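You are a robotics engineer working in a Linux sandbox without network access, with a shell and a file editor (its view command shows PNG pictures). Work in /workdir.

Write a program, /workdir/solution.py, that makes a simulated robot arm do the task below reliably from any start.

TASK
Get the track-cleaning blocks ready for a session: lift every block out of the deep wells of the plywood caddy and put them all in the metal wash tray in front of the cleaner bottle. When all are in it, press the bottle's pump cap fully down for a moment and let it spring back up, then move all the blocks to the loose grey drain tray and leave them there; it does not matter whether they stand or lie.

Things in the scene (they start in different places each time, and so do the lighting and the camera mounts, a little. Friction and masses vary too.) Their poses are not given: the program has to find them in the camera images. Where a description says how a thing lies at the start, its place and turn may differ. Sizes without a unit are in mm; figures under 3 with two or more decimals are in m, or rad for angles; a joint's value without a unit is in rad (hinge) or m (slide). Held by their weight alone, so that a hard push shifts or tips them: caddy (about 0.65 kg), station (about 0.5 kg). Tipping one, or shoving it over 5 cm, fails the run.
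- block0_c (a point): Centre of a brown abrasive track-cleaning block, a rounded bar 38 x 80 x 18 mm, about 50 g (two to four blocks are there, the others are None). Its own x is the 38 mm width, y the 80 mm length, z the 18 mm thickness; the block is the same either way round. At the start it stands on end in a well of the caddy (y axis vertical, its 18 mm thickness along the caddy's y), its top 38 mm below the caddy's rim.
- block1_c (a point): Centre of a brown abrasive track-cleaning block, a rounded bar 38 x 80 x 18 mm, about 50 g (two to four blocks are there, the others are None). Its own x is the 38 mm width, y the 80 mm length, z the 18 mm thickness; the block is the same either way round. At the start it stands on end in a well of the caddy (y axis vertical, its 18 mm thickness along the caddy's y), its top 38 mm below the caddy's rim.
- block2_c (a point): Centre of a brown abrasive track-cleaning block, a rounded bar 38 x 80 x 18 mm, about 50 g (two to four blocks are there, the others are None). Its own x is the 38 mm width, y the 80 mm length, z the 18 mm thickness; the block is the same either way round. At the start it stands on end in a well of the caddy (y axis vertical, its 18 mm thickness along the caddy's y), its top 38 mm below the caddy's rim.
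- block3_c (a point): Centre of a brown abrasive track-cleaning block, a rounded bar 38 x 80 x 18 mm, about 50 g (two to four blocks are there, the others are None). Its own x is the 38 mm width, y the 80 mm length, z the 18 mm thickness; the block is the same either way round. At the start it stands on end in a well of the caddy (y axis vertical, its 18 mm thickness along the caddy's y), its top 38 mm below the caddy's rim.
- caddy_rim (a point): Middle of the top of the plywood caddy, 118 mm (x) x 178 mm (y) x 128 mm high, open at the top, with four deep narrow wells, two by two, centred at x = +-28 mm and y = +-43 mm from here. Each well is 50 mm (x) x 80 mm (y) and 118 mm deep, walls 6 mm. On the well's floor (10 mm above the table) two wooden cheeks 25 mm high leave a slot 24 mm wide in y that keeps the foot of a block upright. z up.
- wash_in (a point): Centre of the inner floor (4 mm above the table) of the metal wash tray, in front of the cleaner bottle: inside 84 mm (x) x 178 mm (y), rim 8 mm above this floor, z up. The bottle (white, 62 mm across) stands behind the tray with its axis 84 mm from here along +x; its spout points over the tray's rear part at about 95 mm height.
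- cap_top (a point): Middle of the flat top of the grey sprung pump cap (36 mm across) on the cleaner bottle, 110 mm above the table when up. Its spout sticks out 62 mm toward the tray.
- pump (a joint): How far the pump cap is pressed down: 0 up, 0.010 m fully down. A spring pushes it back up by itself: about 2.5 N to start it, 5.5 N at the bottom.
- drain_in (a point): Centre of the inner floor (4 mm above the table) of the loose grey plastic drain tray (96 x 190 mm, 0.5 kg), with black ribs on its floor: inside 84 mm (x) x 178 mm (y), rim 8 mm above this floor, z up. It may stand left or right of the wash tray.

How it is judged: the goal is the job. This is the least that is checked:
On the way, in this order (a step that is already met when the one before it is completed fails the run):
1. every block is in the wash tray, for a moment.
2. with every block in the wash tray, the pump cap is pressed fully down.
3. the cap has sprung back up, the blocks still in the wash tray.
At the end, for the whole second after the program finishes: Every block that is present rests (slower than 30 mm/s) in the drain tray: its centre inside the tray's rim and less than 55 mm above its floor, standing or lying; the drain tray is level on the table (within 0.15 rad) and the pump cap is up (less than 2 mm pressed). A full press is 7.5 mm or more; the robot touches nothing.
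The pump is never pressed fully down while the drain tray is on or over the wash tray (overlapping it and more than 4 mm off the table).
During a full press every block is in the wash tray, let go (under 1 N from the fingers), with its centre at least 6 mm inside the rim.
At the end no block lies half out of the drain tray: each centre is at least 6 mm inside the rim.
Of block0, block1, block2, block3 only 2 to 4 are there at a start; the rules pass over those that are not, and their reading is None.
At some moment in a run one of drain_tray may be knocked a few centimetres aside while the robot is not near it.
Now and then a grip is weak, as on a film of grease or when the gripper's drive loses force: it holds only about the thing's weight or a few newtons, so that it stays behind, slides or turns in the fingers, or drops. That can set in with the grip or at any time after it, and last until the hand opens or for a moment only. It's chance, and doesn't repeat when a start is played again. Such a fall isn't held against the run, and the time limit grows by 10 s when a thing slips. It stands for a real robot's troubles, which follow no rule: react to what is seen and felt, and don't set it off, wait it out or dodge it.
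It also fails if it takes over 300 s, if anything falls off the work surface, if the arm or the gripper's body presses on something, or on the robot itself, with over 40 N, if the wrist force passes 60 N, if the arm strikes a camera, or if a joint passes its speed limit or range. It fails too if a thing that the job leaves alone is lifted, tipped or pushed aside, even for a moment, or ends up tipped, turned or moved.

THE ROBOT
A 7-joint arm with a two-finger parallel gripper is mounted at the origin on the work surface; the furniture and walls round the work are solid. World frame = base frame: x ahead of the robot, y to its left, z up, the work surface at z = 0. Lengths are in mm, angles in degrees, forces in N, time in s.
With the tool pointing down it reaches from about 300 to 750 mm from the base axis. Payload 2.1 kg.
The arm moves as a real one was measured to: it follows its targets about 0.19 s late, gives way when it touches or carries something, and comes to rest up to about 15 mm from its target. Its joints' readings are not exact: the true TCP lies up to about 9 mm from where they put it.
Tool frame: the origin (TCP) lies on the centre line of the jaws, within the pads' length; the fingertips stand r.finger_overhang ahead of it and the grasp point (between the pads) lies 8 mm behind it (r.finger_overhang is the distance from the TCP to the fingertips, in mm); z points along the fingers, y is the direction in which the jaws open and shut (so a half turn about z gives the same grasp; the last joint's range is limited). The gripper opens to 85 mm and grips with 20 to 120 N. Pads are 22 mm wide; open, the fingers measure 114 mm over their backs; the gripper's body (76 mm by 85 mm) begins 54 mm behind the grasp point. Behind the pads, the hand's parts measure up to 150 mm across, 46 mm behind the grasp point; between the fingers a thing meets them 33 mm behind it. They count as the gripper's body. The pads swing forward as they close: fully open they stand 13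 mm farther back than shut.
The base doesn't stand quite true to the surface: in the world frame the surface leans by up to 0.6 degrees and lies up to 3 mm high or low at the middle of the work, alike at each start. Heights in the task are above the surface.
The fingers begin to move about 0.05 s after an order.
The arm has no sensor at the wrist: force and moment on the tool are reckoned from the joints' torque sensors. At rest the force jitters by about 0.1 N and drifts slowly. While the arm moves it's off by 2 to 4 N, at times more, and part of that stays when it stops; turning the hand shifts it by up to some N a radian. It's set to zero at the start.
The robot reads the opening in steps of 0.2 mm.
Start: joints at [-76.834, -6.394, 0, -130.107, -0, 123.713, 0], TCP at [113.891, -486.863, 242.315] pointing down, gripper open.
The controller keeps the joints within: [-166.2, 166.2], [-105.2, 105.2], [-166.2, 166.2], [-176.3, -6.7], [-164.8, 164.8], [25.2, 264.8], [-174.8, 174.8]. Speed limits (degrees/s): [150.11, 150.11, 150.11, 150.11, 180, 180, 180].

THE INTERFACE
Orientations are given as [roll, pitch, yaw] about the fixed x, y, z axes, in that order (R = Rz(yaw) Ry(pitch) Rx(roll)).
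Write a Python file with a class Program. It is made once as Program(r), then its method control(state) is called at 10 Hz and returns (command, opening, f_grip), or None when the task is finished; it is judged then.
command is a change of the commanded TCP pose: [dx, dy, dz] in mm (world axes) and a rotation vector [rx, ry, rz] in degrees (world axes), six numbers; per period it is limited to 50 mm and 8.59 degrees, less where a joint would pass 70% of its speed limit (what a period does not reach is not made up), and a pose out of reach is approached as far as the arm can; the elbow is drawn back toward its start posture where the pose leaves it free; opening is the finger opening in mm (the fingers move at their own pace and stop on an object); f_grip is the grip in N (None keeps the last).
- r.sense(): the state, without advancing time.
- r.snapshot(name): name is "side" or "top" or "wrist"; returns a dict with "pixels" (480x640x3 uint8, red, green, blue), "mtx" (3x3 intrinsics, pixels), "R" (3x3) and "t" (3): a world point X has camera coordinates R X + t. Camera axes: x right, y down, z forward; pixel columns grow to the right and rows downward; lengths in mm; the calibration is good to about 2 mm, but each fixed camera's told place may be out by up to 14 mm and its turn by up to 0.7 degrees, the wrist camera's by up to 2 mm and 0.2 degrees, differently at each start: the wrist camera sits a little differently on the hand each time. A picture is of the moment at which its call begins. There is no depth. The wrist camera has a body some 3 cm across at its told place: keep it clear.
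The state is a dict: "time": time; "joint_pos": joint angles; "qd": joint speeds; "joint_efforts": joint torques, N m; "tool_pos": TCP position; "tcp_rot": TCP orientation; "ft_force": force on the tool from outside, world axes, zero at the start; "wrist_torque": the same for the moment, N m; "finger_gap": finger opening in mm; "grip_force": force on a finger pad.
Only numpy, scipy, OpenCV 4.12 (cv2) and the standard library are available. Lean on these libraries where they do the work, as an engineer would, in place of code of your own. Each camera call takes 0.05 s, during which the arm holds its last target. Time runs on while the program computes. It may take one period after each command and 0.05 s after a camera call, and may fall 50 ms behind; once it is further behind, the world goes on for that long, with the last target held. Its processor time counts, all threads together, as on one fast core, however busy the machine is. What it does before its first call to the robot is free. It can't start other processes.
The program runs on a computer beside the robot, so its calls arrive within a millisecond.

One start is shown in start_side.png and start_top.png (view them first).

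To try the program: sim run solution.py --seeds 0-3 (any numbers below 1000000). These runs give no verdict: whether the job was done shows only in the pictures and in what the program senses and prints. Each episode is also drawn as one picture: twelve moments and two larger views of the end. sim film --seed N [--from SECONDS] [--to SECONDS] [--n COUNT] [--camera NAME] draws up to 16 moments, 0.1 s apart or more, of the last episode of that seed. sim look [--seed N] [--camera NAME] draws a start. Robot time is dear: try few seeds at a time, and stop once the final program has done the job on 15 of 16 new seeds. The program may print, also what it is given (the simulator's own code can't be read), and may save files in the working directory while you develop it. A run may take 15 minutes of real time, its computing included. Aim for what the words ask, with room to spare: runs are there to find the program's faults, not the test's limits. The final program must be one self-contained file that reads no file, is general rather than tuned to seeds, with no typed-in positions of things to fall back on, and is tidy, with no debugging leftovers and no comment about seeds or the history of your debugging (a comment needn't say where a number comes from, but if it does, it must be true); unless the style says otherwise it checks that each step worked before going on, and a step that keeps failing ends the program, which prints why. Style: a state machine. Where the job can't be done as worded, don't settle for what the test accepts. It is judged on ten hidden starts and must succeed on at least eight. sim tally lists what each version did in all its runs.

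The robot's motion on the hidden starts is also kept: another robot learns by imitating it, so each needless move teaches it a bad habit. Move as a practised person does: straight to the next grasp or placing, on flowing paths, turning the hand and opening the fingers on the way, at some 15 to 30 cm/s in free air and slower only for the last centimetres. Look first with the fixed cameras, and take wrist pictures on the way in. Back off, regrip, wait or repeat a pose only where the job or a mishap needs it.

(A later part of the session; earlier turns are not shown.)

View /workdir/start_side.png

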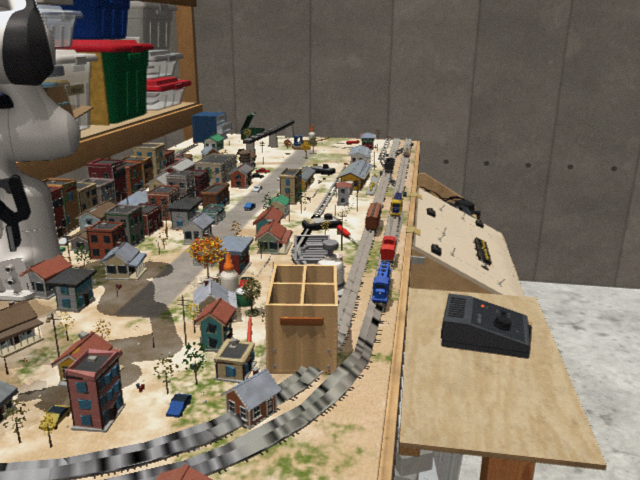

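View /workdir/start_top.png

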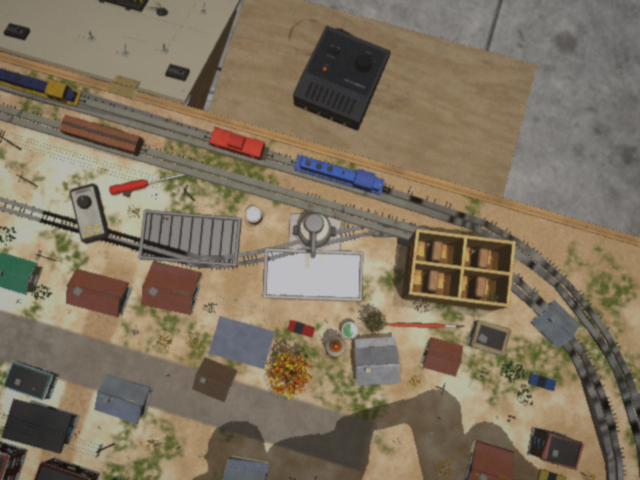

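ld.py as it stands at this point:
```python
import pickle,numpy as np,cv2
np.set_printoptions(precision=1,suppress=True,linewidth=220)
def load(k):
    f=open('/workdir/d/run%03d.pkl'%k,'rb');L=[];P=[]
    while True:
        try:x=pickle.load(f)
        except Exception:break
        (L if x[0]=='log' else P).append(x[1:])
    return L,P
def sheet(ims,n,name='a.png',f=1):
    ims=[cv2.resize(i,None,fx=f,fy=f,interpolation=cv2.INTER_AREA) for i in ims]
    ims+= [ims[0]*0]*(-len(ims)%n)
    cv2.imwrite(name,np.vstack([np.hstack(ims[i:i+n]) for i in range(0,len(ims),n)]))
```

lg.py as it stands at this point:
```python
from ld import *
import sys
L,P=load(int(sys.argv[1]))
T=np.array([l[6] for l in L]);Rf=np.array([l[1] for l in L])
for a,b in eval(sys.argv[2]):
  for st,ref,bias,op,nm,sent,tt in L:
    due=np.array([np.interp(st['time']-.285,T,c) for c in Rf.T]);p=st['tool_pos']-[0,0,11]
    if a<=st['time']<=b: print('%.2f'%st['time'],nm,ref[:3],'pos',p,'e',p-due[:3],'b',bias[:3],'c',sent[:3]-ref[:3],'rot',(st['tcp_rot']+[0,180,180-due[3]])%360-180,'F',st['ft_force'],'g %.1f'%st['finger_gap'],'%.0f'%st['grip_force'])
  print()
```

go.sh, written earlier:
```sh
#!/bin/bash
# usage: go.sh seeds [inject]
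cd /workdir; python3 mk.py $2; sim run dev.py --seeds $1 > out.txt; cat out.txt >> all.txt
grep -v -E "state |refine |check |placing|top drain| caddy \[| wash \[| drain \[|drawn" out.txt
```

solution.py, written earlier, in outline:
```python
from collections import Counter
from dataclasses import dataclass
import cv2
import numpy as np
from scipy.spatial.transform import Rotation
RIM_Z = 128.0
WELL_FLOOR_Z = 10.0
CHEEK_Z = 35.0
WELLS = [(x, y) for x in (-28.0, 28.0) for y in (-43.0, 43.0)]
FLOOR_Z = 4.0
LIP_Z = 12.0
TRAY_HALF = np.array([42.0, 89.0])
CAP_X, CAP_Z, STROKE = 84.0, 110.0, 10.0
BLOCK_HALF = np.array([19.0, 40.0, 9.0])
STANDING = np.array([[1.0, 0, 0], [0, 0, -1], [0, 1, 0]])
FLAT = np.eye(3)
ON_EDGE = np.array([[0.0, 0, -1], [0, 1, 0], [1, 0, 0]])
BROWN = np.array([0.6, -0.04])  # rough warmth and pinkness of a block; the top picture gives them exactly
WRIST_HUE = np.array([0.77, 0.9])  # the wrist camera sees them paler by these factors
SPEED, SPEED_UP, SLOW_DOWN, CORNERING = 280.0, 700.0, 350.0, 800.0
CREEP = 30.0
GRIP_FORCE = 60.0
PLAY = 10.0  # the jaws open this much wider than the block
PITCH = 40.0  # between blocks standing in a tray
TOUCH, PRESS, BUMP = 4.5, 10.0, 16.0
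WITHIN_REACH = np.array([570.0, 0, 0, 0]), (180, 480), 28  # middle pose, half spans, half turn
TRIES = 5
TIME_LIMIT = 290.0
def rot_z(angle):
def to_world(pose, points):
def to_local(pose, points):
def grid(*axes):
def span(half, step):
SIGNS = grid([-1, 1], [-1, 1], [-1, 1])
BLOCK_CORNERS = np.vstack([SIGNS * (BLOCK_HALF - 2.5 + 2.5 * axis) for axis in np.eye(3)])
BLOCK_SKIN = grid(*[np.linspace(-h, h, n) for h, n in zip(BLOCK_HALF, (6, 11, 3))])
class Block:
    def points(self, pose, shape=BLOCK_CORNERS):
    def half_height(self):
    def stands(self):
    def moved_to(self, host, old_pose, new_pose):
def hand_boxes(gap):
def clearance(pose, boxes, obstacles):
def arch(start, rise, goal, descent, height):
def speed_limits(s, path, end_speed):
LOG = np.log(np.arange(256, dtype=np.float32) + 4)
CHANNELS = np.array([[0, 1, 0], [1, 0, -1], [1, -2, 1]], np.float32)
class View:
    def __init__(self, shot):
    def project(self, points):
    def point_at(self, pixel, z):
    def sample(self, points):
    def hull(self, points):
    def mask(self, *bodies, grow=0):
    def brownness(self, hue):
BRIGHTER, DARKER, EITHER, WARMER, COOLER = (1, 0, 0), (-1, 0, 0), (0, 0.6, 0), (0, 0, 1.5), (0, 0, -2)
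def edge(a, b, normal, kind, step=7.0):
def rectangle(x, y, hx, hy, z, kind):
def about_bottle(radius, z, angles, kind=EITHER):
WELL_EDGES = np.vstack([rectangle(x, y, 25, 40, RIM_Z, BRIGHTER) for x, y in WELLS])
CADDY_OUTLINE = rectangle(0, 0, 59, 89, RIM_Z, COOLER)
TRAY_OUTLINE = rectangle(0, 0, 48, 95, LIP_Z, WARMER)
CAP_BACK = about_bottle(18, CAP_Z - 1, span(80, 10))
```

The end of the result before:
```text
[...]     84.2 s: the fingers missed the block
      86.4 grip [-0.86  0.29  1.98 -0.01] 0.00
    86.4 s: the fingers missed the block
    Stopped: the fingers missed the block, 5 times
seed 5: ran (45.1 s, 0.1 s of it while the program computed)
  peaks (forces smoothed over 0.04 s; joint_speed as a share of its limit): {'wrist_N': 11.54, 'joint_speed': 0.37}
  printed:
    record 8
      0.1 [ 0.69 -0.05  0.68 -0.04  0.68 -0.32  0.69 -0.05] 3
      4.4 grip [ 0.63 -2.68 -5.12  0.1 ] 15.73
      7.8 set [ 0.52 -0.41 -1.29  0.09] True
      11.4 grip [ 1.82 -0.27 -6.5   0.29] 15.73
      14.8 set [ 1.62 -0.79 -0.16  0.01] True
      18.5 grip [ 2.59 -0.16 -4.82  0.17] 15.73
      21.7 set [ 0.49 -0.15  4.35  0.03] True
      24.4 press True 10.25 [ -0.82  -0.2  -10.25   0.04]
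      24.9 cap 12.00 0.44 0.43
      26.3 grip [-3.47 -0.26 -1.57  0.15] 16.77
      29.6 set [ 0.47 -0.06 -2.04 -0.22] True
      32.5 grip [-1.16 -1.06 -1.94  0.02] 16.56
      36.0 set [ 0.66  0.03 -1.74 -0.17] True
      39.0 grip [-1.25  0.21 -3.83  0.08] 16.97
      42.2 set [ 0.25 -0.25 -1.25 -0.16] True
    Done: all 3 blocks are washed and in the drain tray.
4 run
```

```bash
cd /workdir; python3 - <<'E'
from ld import *
from solution import *
np.set_printoptions(precision=2)
ims=[];g=lambda x:cv2.cvtColor(np.clip(x,0,255).astype(np.uint8),8)
for k,t in ((9,2.4),(11,30.4),(11,32.9),(11,51.1)):
    L,P=load(k);i=np.argmin([abs(p[1]['time']-t)+9*(p[0]=='top') for p in P]);p=P[i][2];v=View(p);print(P[i+1][6])
    ims+=[p['pixels'][:,:,::-1],g(v.image[...,1]*300),g(v.image[...,2]*900+170),g(v.brownness(P[i+1][6])*127+128)]
    for h,c,a,l in P[2][5] if k==9 else P[i][5]:
        pts=Block(h,c,a).points(P[i+1][3][h],grid([0,12],[40,-40][:1],[-5,5])); m=v.mask(pts)
        if m.sum():print(k,t,np.percentile(v.image[m],[10,50,90],axis=0).T.ravel())
sheet(ims,4,f=.75)
E
python3 lg.py 10 "[(3.3,4.6),(5.6,7)]"; awk '/^seed 1/,/^seed 3/' out.txt | head -36
```

View /workdir/a.png

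```text
[ 0.45 -0.01]
9 2.4 [ 5.08  5.12  5.15  0.51  0.51  0.51 -0.06 -0.06 -0.05]
9 2.4 [ 4.32  4.36  4.39  0.46  0.47  0.48 -0.06 -0.05 -0.04]
[ 0.48 -0.05]
11 30.4 [ 4.38  4.5   4.54  0.52  0.53  0.54 -0.06 -0.05 -0.03]
11 30.4 [ 4.4   4.54  4.58  0.46  0.49  0.5  -0.04 -0.03 -0.02]
11 30.4 [ 4.44  4.52  4.56  0.51  0.53  0.53 -0.06 -0.05 -0.04]
11 30.4 [ 4.36  4.5   4.54  0.47  0.49  0.5  -0.04 -0.03 -0.02]
[ 0.48 -0.05]
11 32.9 [ 4.91  4.96  4.99  0.54  0.54  0.55 -0.06 -0.05 -0.04]
11 32.9 [ 4.51  4.55  4.9   0.52  0.53  0.53 -0.05 -0.04 -0.03]
11 32.9 [ 4.81  4.97  5.01  0.52  0.54  0.55 -0.06 -0.05 -0.04]
11 32.9 [ 4.37  4.54  4.58  0.48  0.51  0.51 -0.04 -0.03 -0.02]
[ 0.48 -0.05]
11 51.1 [ 4.45  4.49  4.53  0.52  0.52  0.53 -0.05 -0.04 -0.03]
3.37 reach [ 609.5 -377.7   96.8] pos [ 608.9 -378.4  112.4] e [-0.6 -0.7  0.3] b [-0.2  0.1  4.3] c [ 1.5 -3.1  0.2] rot [-0.4  0.4  0.5] F [0.6 5.8 0.4] g 27.9 0
3.47 grip [ 609.5 -377.7   93.8] pos [ 608.3 -379.1  104. ] e [-1.2 -1.4  0. ] b [0.  0.4 4.3] c [ 1.6 -2.6 -2.3] rot [-0.6  0.5  0.5] F [1.4 4.6 0.5] g 27.9 0
3.57 grip [ 609.5 -377.7   90.8] pos [ 608.1 -379.5   98.4] e [-1.4 -1.8 -0.7] b [0.3 0.7 4.3] c [ 1.9 -2.1 -2. ] rot [-0.7  0.6  0.5] F [ 1.8  5.2 -0.3] g 27.9 0
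3.67 grip [ 609.5 -377.7   87.8] pos [ 608.  -379.7   94.6] e [-1.5 -2.  -1.7] b [0.5 1.  4.3] c [ 2.1 -1.7 -2. ] rot [-0.8  0.8  0.5] F [1.2 4.9 0.4] g 27.9 0
3.77 grip [ 609.5 -377.7   84.8] pos [ 608.2 -379.6   91.5] e [-1.3 -1.9 -1.8] b [0.7 1.3 4.3] c [ 2.3 -1.5 -2. ] rot [-0.8  0.8  0.5] F [ 0.9  6.2 -1.1] g 27.9 0
3.87 grip [ 609.5 -377.7   81.8] pos [ 608.7 -379.3   89.6] e [-0.8 -1.6 -0.8] b [-0.3  2.3  4.3] c [ 1.1 -0.6 -2. ] rot [-0.8  0.8  0.4] F [-0.8  6.1  5.5] g 27.9 3
3.97 grip [ 609.5 -377.7   78.8] pos [ 609.5 -379.    90.2] e [ 0.  -1.3  2.8] b [-1.7  3.5  4.3] c [-0.6  0.6 -2. ] rot [-0.8  0.6  0.3] F [-1.6  6.7 10.6] g 22.1 6
4.07 grip [ 609.5 -377.7   75.8] pos [ 610.1 -378.6   90.7] e [ 0.6 -0.9  6.3] b [-3.3  4.6  4.3] c [-2.4  1.6 -1.9] rot [-0.8  0.4  0.1] F [-1.7  6.6  7.6] g 20.1 4
4.17 grip [ 609.5 -377.7   90.5] pos [ 610.4 -378.5   90.5] e [ 0.9 -0.8  9.2] b [-3.3  4.6  4.3] c [-2.4  1.3 -1.7] rot [-0.7  0.3 -0. ] F [-1.8  6.6  9.7] g 20.1 5
4.27 grip [ 609.5 -377.7   90.5] pos [ 610.8 -378.3   91. ] e [ 1.3 -0.6 12.6] b [-3.3  4.6  4.3] c [-2.5  1.3 -1.7] rot [-0.7  0.2 -0.2] F [-1.8  6.3 10.8] g 14.1 6
4.37 grip [ 609.5 -377.7   90.5] pos [ 610.8 -378.4   92.2] e [ 1.3 -0.7 14.2] b [-3.3  4.6  4.3] c [-2.5  1.3 -1.7] rot [-0.8  0.2 -0.3] F [-1.   5.8  2.9] g 0.6 2
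4.47 grip [ 609.5 -377.7   90.5] pos [ 610.4 -378.6   92.1] e [ 0.9 -0.9  1.5] b [-3.5  4.8  4.3] c [-2.9  1.7 -1.7] rot [-0.8  0.2 -0.4] F [-1.   5.1  3.8] g 0.0 3
4.57 grip [ 609.5 -377.7   90.5] pos [ 610.1 -379.    92. ] e [ 0.6 -1.3  1.5] b [-3.6  5.   4.3] c [-2.9  2.  -1.7] rot [-0.7  0.2 -0.5] F [-0.3  5.   3.8] g 6.0 2

5.62 reach [ 609.1 -375.6  101. ] pos [ 607.5 -373.   130. ] e [-1.7  3.4  4.6] b [-1.9  1.4  1.4] c [ 1.4 -0.9 -3.4] rot [ 0.6 -0.3  0.1] F [0.2 4.3 0.2] g 27.9 0
5.77 reach [ 609.1 -375.4   97.3] pos [ 608.  -373.   106.4] e [-1.1  2.9 -2.9] b [-1.8  0.9  1.8] c [ 0.9 -1.3 -3.6] rot [ 0.5 -0.2  0.1] F [ 1.1  4.  -0.1] g 27.9 0
5.87 grip [ 609.1 -375.4   94.3] pos [ 608.3 -373.1   97.3] e [-0.8  2.6 -6.5] b [-1.6  0.5  1.8] c [ 0.9 -1.9 -3.5] rot [ 0.5 -0.1  0.1] F [ 0.6  4.3 -0.5] g 27.9 0
5.97 grip [ 609.1 -375.4   91.3] pos [ 608.2 -373.3   93. ] e [-1.   2.2 -7.4] b [-1.5  0.2  1.8] c [ 0.9 -2.2 -4.2] rot [0.4 0.  0.2] F [-0.   5.1  0.4] g 27.9 0
6.07 grip [ 609.1 -375.4   88.3] pos [ 608.1 -373.9   91.4] e [-1.   1.5 -5.4] b [-1.3 -0.1  1.8] c [ 0.9 -2.4 -4.2] rot [0.3 0.  0.3] F [1.1 4.8 0.7] g 27.9 0
6.17 grip [ 609.1 -375.4   85.3] pos [ 608.2 -374.7   90.2] e [-0.9  0.7 -3.6] b [-1.2 -0.2  1.8] c [ 1.  -2.5 -4.2] rot [0.2 0.  0.3] F [0.2 4.6 0.7] g 27.9 0
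6.27 grip [ 609.1 -375.4   82.3] pos [ 608.2 -375.2   88.2] e [-0.9  0.2 -2.7] b [-1.  -0.2  1.8] c [ 1.  -2.5 -4.2] rot [0.1 0.1 0.3] F [-0.3  5.2  0.6] g 27.9 0
6.37 grip [ 609.1 -375.4   79.3] pos [ 608.3 -375.6   85.9] e [-0.8 -0.3 -1.9] b [-2.8  1.3  1.8] c [-1.  -1.  -4.2] rot [0.  0.1 0.3] F [-3.3  7.2  8. ] g 27.9 5
6.47 grip [ 609.1 -375.4   76.3] pos [ 608.5 -375.9   85.7] e [-0.6 -0.6  0.9] b [-2.7  1.4  1.8] c [-1.  -1.  -4.2] rot [-0.1  0.1  0.4] F [0.5 4.9 0.6] g 22.1 0
6.57 grip [ 609.1 -375.4   73.3] pos [ 608.6 -376.2   84.2] e [-0.6 -0.8  2.4] b [-3.5  3.1  1.8] c [-1.8  0.7 -4.2] rot [-0.2  0.   0.4] F [-1.   7.3  8.4] g 20.1 3
6.67 grip [ 609.1 -375.4   84.1] pos [ 608.5 -376.2   84.1] e [-0.6 -0.8  5.3] b [-3.5  3.1  1.8] c [-2.1  0.6 -4. ] rot [-0.3  0.1  0.4] F [-1.4  7.1  9.4] g 20.1 3
6.77 grip [ 609.1 -375.4   84.1] pos [ 609.  -376.5   84.2] e [-0.1 -1.2  8.4] b [-3.5  3.1  1.8] c [-2.1  0.6 -3.9] rot [-0.4  0.   0.4] F [1.6 4.4 3. ] g 15.7 59
6.87 carry [ 609.1 -375.4   91.1] pos [ 609.4 -376.4   84.3] e [ 0.3 -1.1  9.4] b [-3.5  3.2  1.8] c [-7.2  4.   9.6] rot [-0.5 -0.   0.5] F [0.7 5.6 5.8] g 15.7 58
6.97 carry [ 609.1 -375.4  105.1] pos [ 609.4 -376.5   84.5] e [ 0.3 -1.2  0.4] b [-3.5  3.4  1.7] c [-7.2  4.7 13.5] rot [-0.5  0.   0.5] F [1.2 5.5 3.6] g 15.7 58

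seed 1: ran (34.92 s, 0.07 s of it while the program computed)
  peaks (forces smoothed over 0.04 s; joint_speed as a share of its limit): {'wrist_N': 13.22, 'joint_speed': 0.35}
  printed:
    record 10
      0.0 state survey
      0.1 caddy [ 566.79 -308.12   -0.      7.99] 0.80
      0.1 wash [543.27  -9.46  -0.    -3.88] 0.51
      0.1 drain [626.52 207.55  -0.    -3.57] 0.54
      0.1 [ 0.71 -0.07  0.88 -0.28  0.7  -0.07  0.87 -0.27] 2
      0.2 state choose
      0.2 state reach
      2.3 refine caddy [ 575.84 -338.47   -1.11    8.03] 0.26 0.66
      2.6 refine caddy [ 575.84 -338.75   -1.04    7.93] 0.73 0.73
      2.6 check caddy [-28. -43.  50.] [ 2. -2.  0.] 0.99 0.81 0.00
      2.6 check caddy [-28.  43.  50.] [-4. -4.  0.] 0.87 0.00 0.00
      2.6 check caddy [ 28. -43.  50.] [-4. -1.  0.] 0.49 0.91 0.00
      2.6 check caddy [28. 43. 50.] [-4. -3.  0.] 0.48 0.00 0.00
      2.6 check caddy [ 26.  -43.8  50. ] [-2.  0.  0.] 0.37 0.90 0.00
      3.0 refine caddy [ 575.81 -338.56   -1.16    7.9 ] 0.76
      3.0 check caddy [ 25.  -43.8  50. ] [0. 0. 0.] 0.55 0.91 0.00
      3.5 state grip
      4.5 grip [ 0.86 -0.95  3.21 -0.41] 0.00
    4.5 s: the fingers missed the block
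      4.7 state choose
      4.7 state reach
      5.3 refine caddy [ 575.3  -337.08   -0.98    8.1 ] 0.55
      5.3 check caddy [ 25.  -43.8  50. ] [0. 1. 0.] 0.46 0.96 0.00
      5.7 refine caddy [ 575.26 -336.83   -0.68    8.25] 0.52
      5.7 check caddy [ 25. -43.  50.] [0. 0. 0.] 0.43 0.96 0.00
      5.9 state grip
      6.9 grip [ 0.26 -1.08 -4.97  0.45] 15.73
      6.9 state carry
      6.9 placing [-4.91 26.   79.03  0.  ] 0.00
      9.0 refine wash [556.78 -39.69  -1.17  -3.5 ] 0.51 0.51
      9.4 refine wash [557.43 -39.18  -1.27  -3.39] 0.51 0.51
      10.2 state set_down
```

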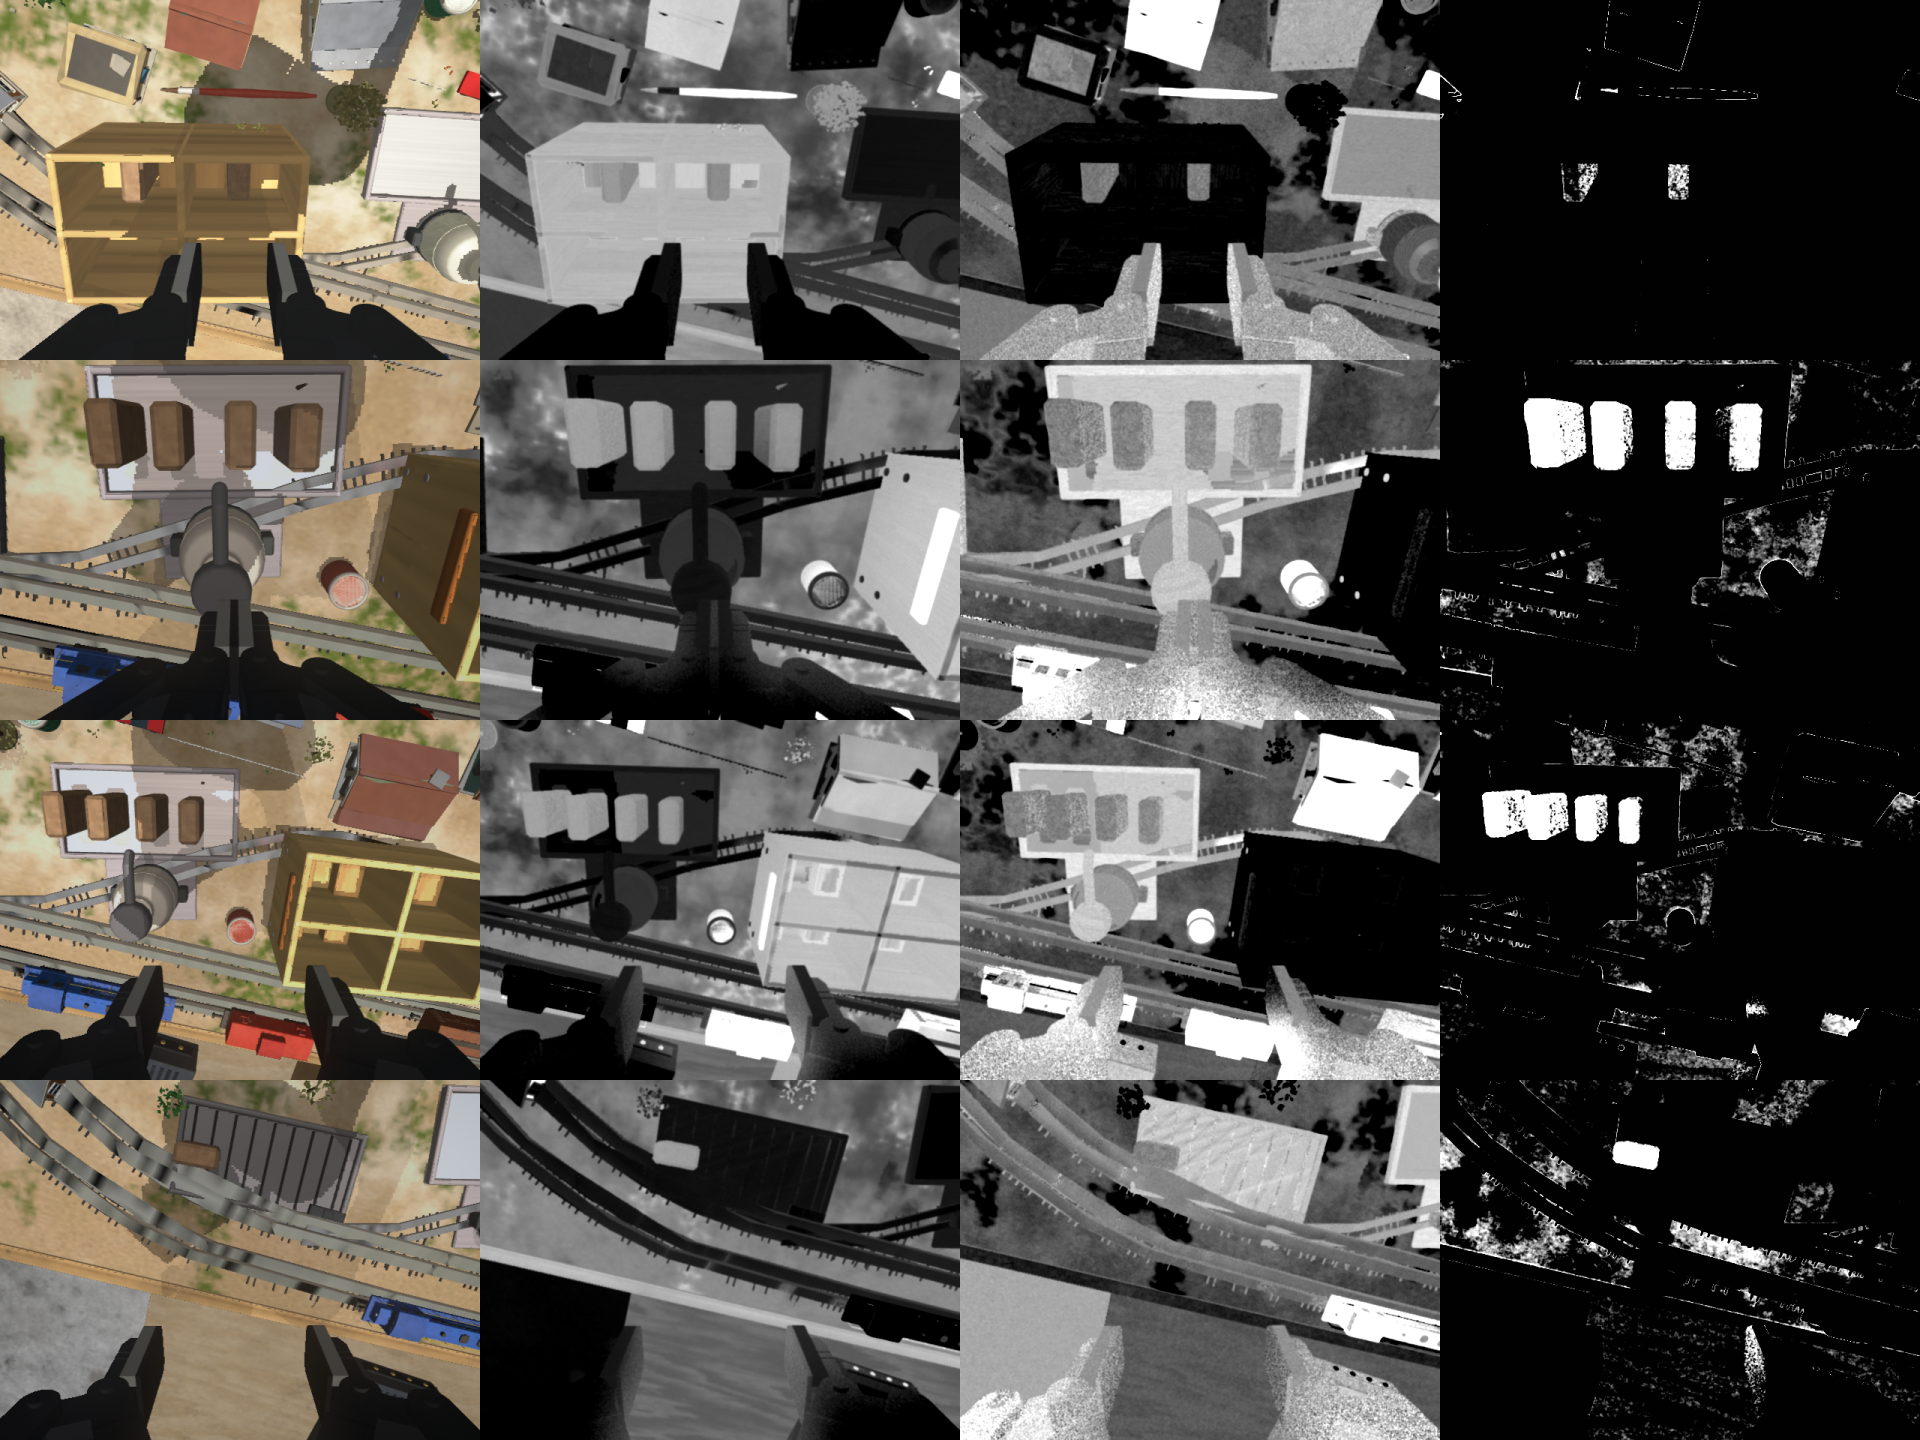

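```bash
cd /workdir; cat > inj1.py <<'E'
def grip(s):
    arm=s.arm
    for g,dx,dy in [(28,0,y) for y in (-6,-4,-2,0,2,4,6)]+[(28,x,0) for x in (-8,-5,5,8)]+[(24,0,0),(20,0,0),(20,0,3),(20,0,-3),(16,0,0),(34,0,0)]:
        aim=lambda:s.world('caddy',np.array([28+dx,43+dy,100.,0]))
        arm.opening=g
        if abs(arm.ref[1]-aim()[1])>30: yield from s.travel(aim,g)
        arm.ref[2]=aim()[2]-3; arm.ref[:2]=aim()[:2]
        for _ in range(6): yield arm.command()
        yield from s.lower(aim,70,4.)
        v=s.wrist(); p=polish([v],'caddy',s.scene.pose['caddy'],5.)
        debug(g,dx,dy,to_local(s.scene.pose['caddy'],arm.pose()[:3])-[28,43,0],arm.now['ft_force']-s.zero,p)
        arm.stop([2])
    return None
Program.grip=grip
E
./go.sh 1 inj1.py
```

```text
seed 1: ran (28.81 s, 0.11 s of it while the program computed)
  peaks (forces smoothed over 0.04 s; joint_speed as a share of its limit): {'wrist_N': 8.48, 'joint_speed': 0.32}
  printed:
    record 12
      0.1 [ 0.71 -0.07  0.88 -0.28  0.7  -0.07  0.87 -0.27] 2
      6.1 28 0 -6 [-2.05 -6.28 90.59] [-4.92  2.19  6.11] [ 576.86 -335.16   -0.72    8.25]
      7.2 28 0 -4 [-1.02 -4.19 89.55] [-5.36  1.56 12.2 ] [ 576.95 -335.13   -0.7     8.32]
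      8.5 28 0 -2 [-0.13 -2.4  88.84] [-3.96  1.39  6.01] [ 576.99 -335.35   -0.62    8.17]
      9.7 28 0 0 [-0.83  0.32 87.25] [-4.29  2.23 13.74] [ 577.11 -335.29   -0.51    8.19]
      11.1 28 0 2 [-0.61  2.29 86.32] [-3.05  1.96  6.56] [ 577.27 -335.42   -0.51    8.13]
      12.4 28 0 4 [-0.46  4.14 85.21] [-4.63  2.57  8.23] [ 577.29 -335.43   -0.49    8.12]
      13.8 28 0 6 [-0.5   6.3  84.45] [-5.32  4.56 16.62] [ 577.49 -335.44   -0.37    8.16]
      15.1 28 -8 0 [-9.37 -0.21 87.74] [-2.79  1.15  7.03] [ 577.27 -335.6    -0.56    7.84]
      16.5 28 -5 0 [-5.11 -0.26 87.76] [-2.48  0.84  7.78] [ 577.12 -335.69   -0.51    7.8 ]
      17.8 28 5 0 [ 5.61  1.38 86.62] [-3.03  4.03  5.72] [ 577.51 -335.73   -0.48    8.06]
      19.2 28 8 0 [ 7.94 -0.2  87.44] [-3.67  0.82  6.9 ] [ 577.64 -335.84   -0.51    7.93]
      20.5 24 0 0 [-3.28  2.07 85.43] [-3.32  2.8   7.03] [ 577.39 -335.87   -0.46    7.71]
      21.9 20 0 0 [-0.95  0.14 85.52] [-2.8   3.2   6.04] [ 577.47 -335.93   -0.49    7.72]
      23.2 20 0 3 [-0.32  2.17 84.83] [-2.59  1.62  7.82] [ 577.85 -335.73   -0.44    7.99]
      24.6 20 0 -3 [ 0.04 -2.66 86.94] [-3.4   2.4   5.62] [ 577.86 -335.79   -0.56    8.01]
      26.1 16 0 0 [-1.29 -0.03 84.96] [-2.58  1.05  5.12] [ 577.5  -335.96   -0.44    7.68]
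      27.5 34 0 0 [-0.1   1.04 85.98] [-3.11  2.79  4.61] [ 579.11 -338.95   -0.47    6.53]
    Done: all 2 blocks are washed and in the drain tray.
1 run
```

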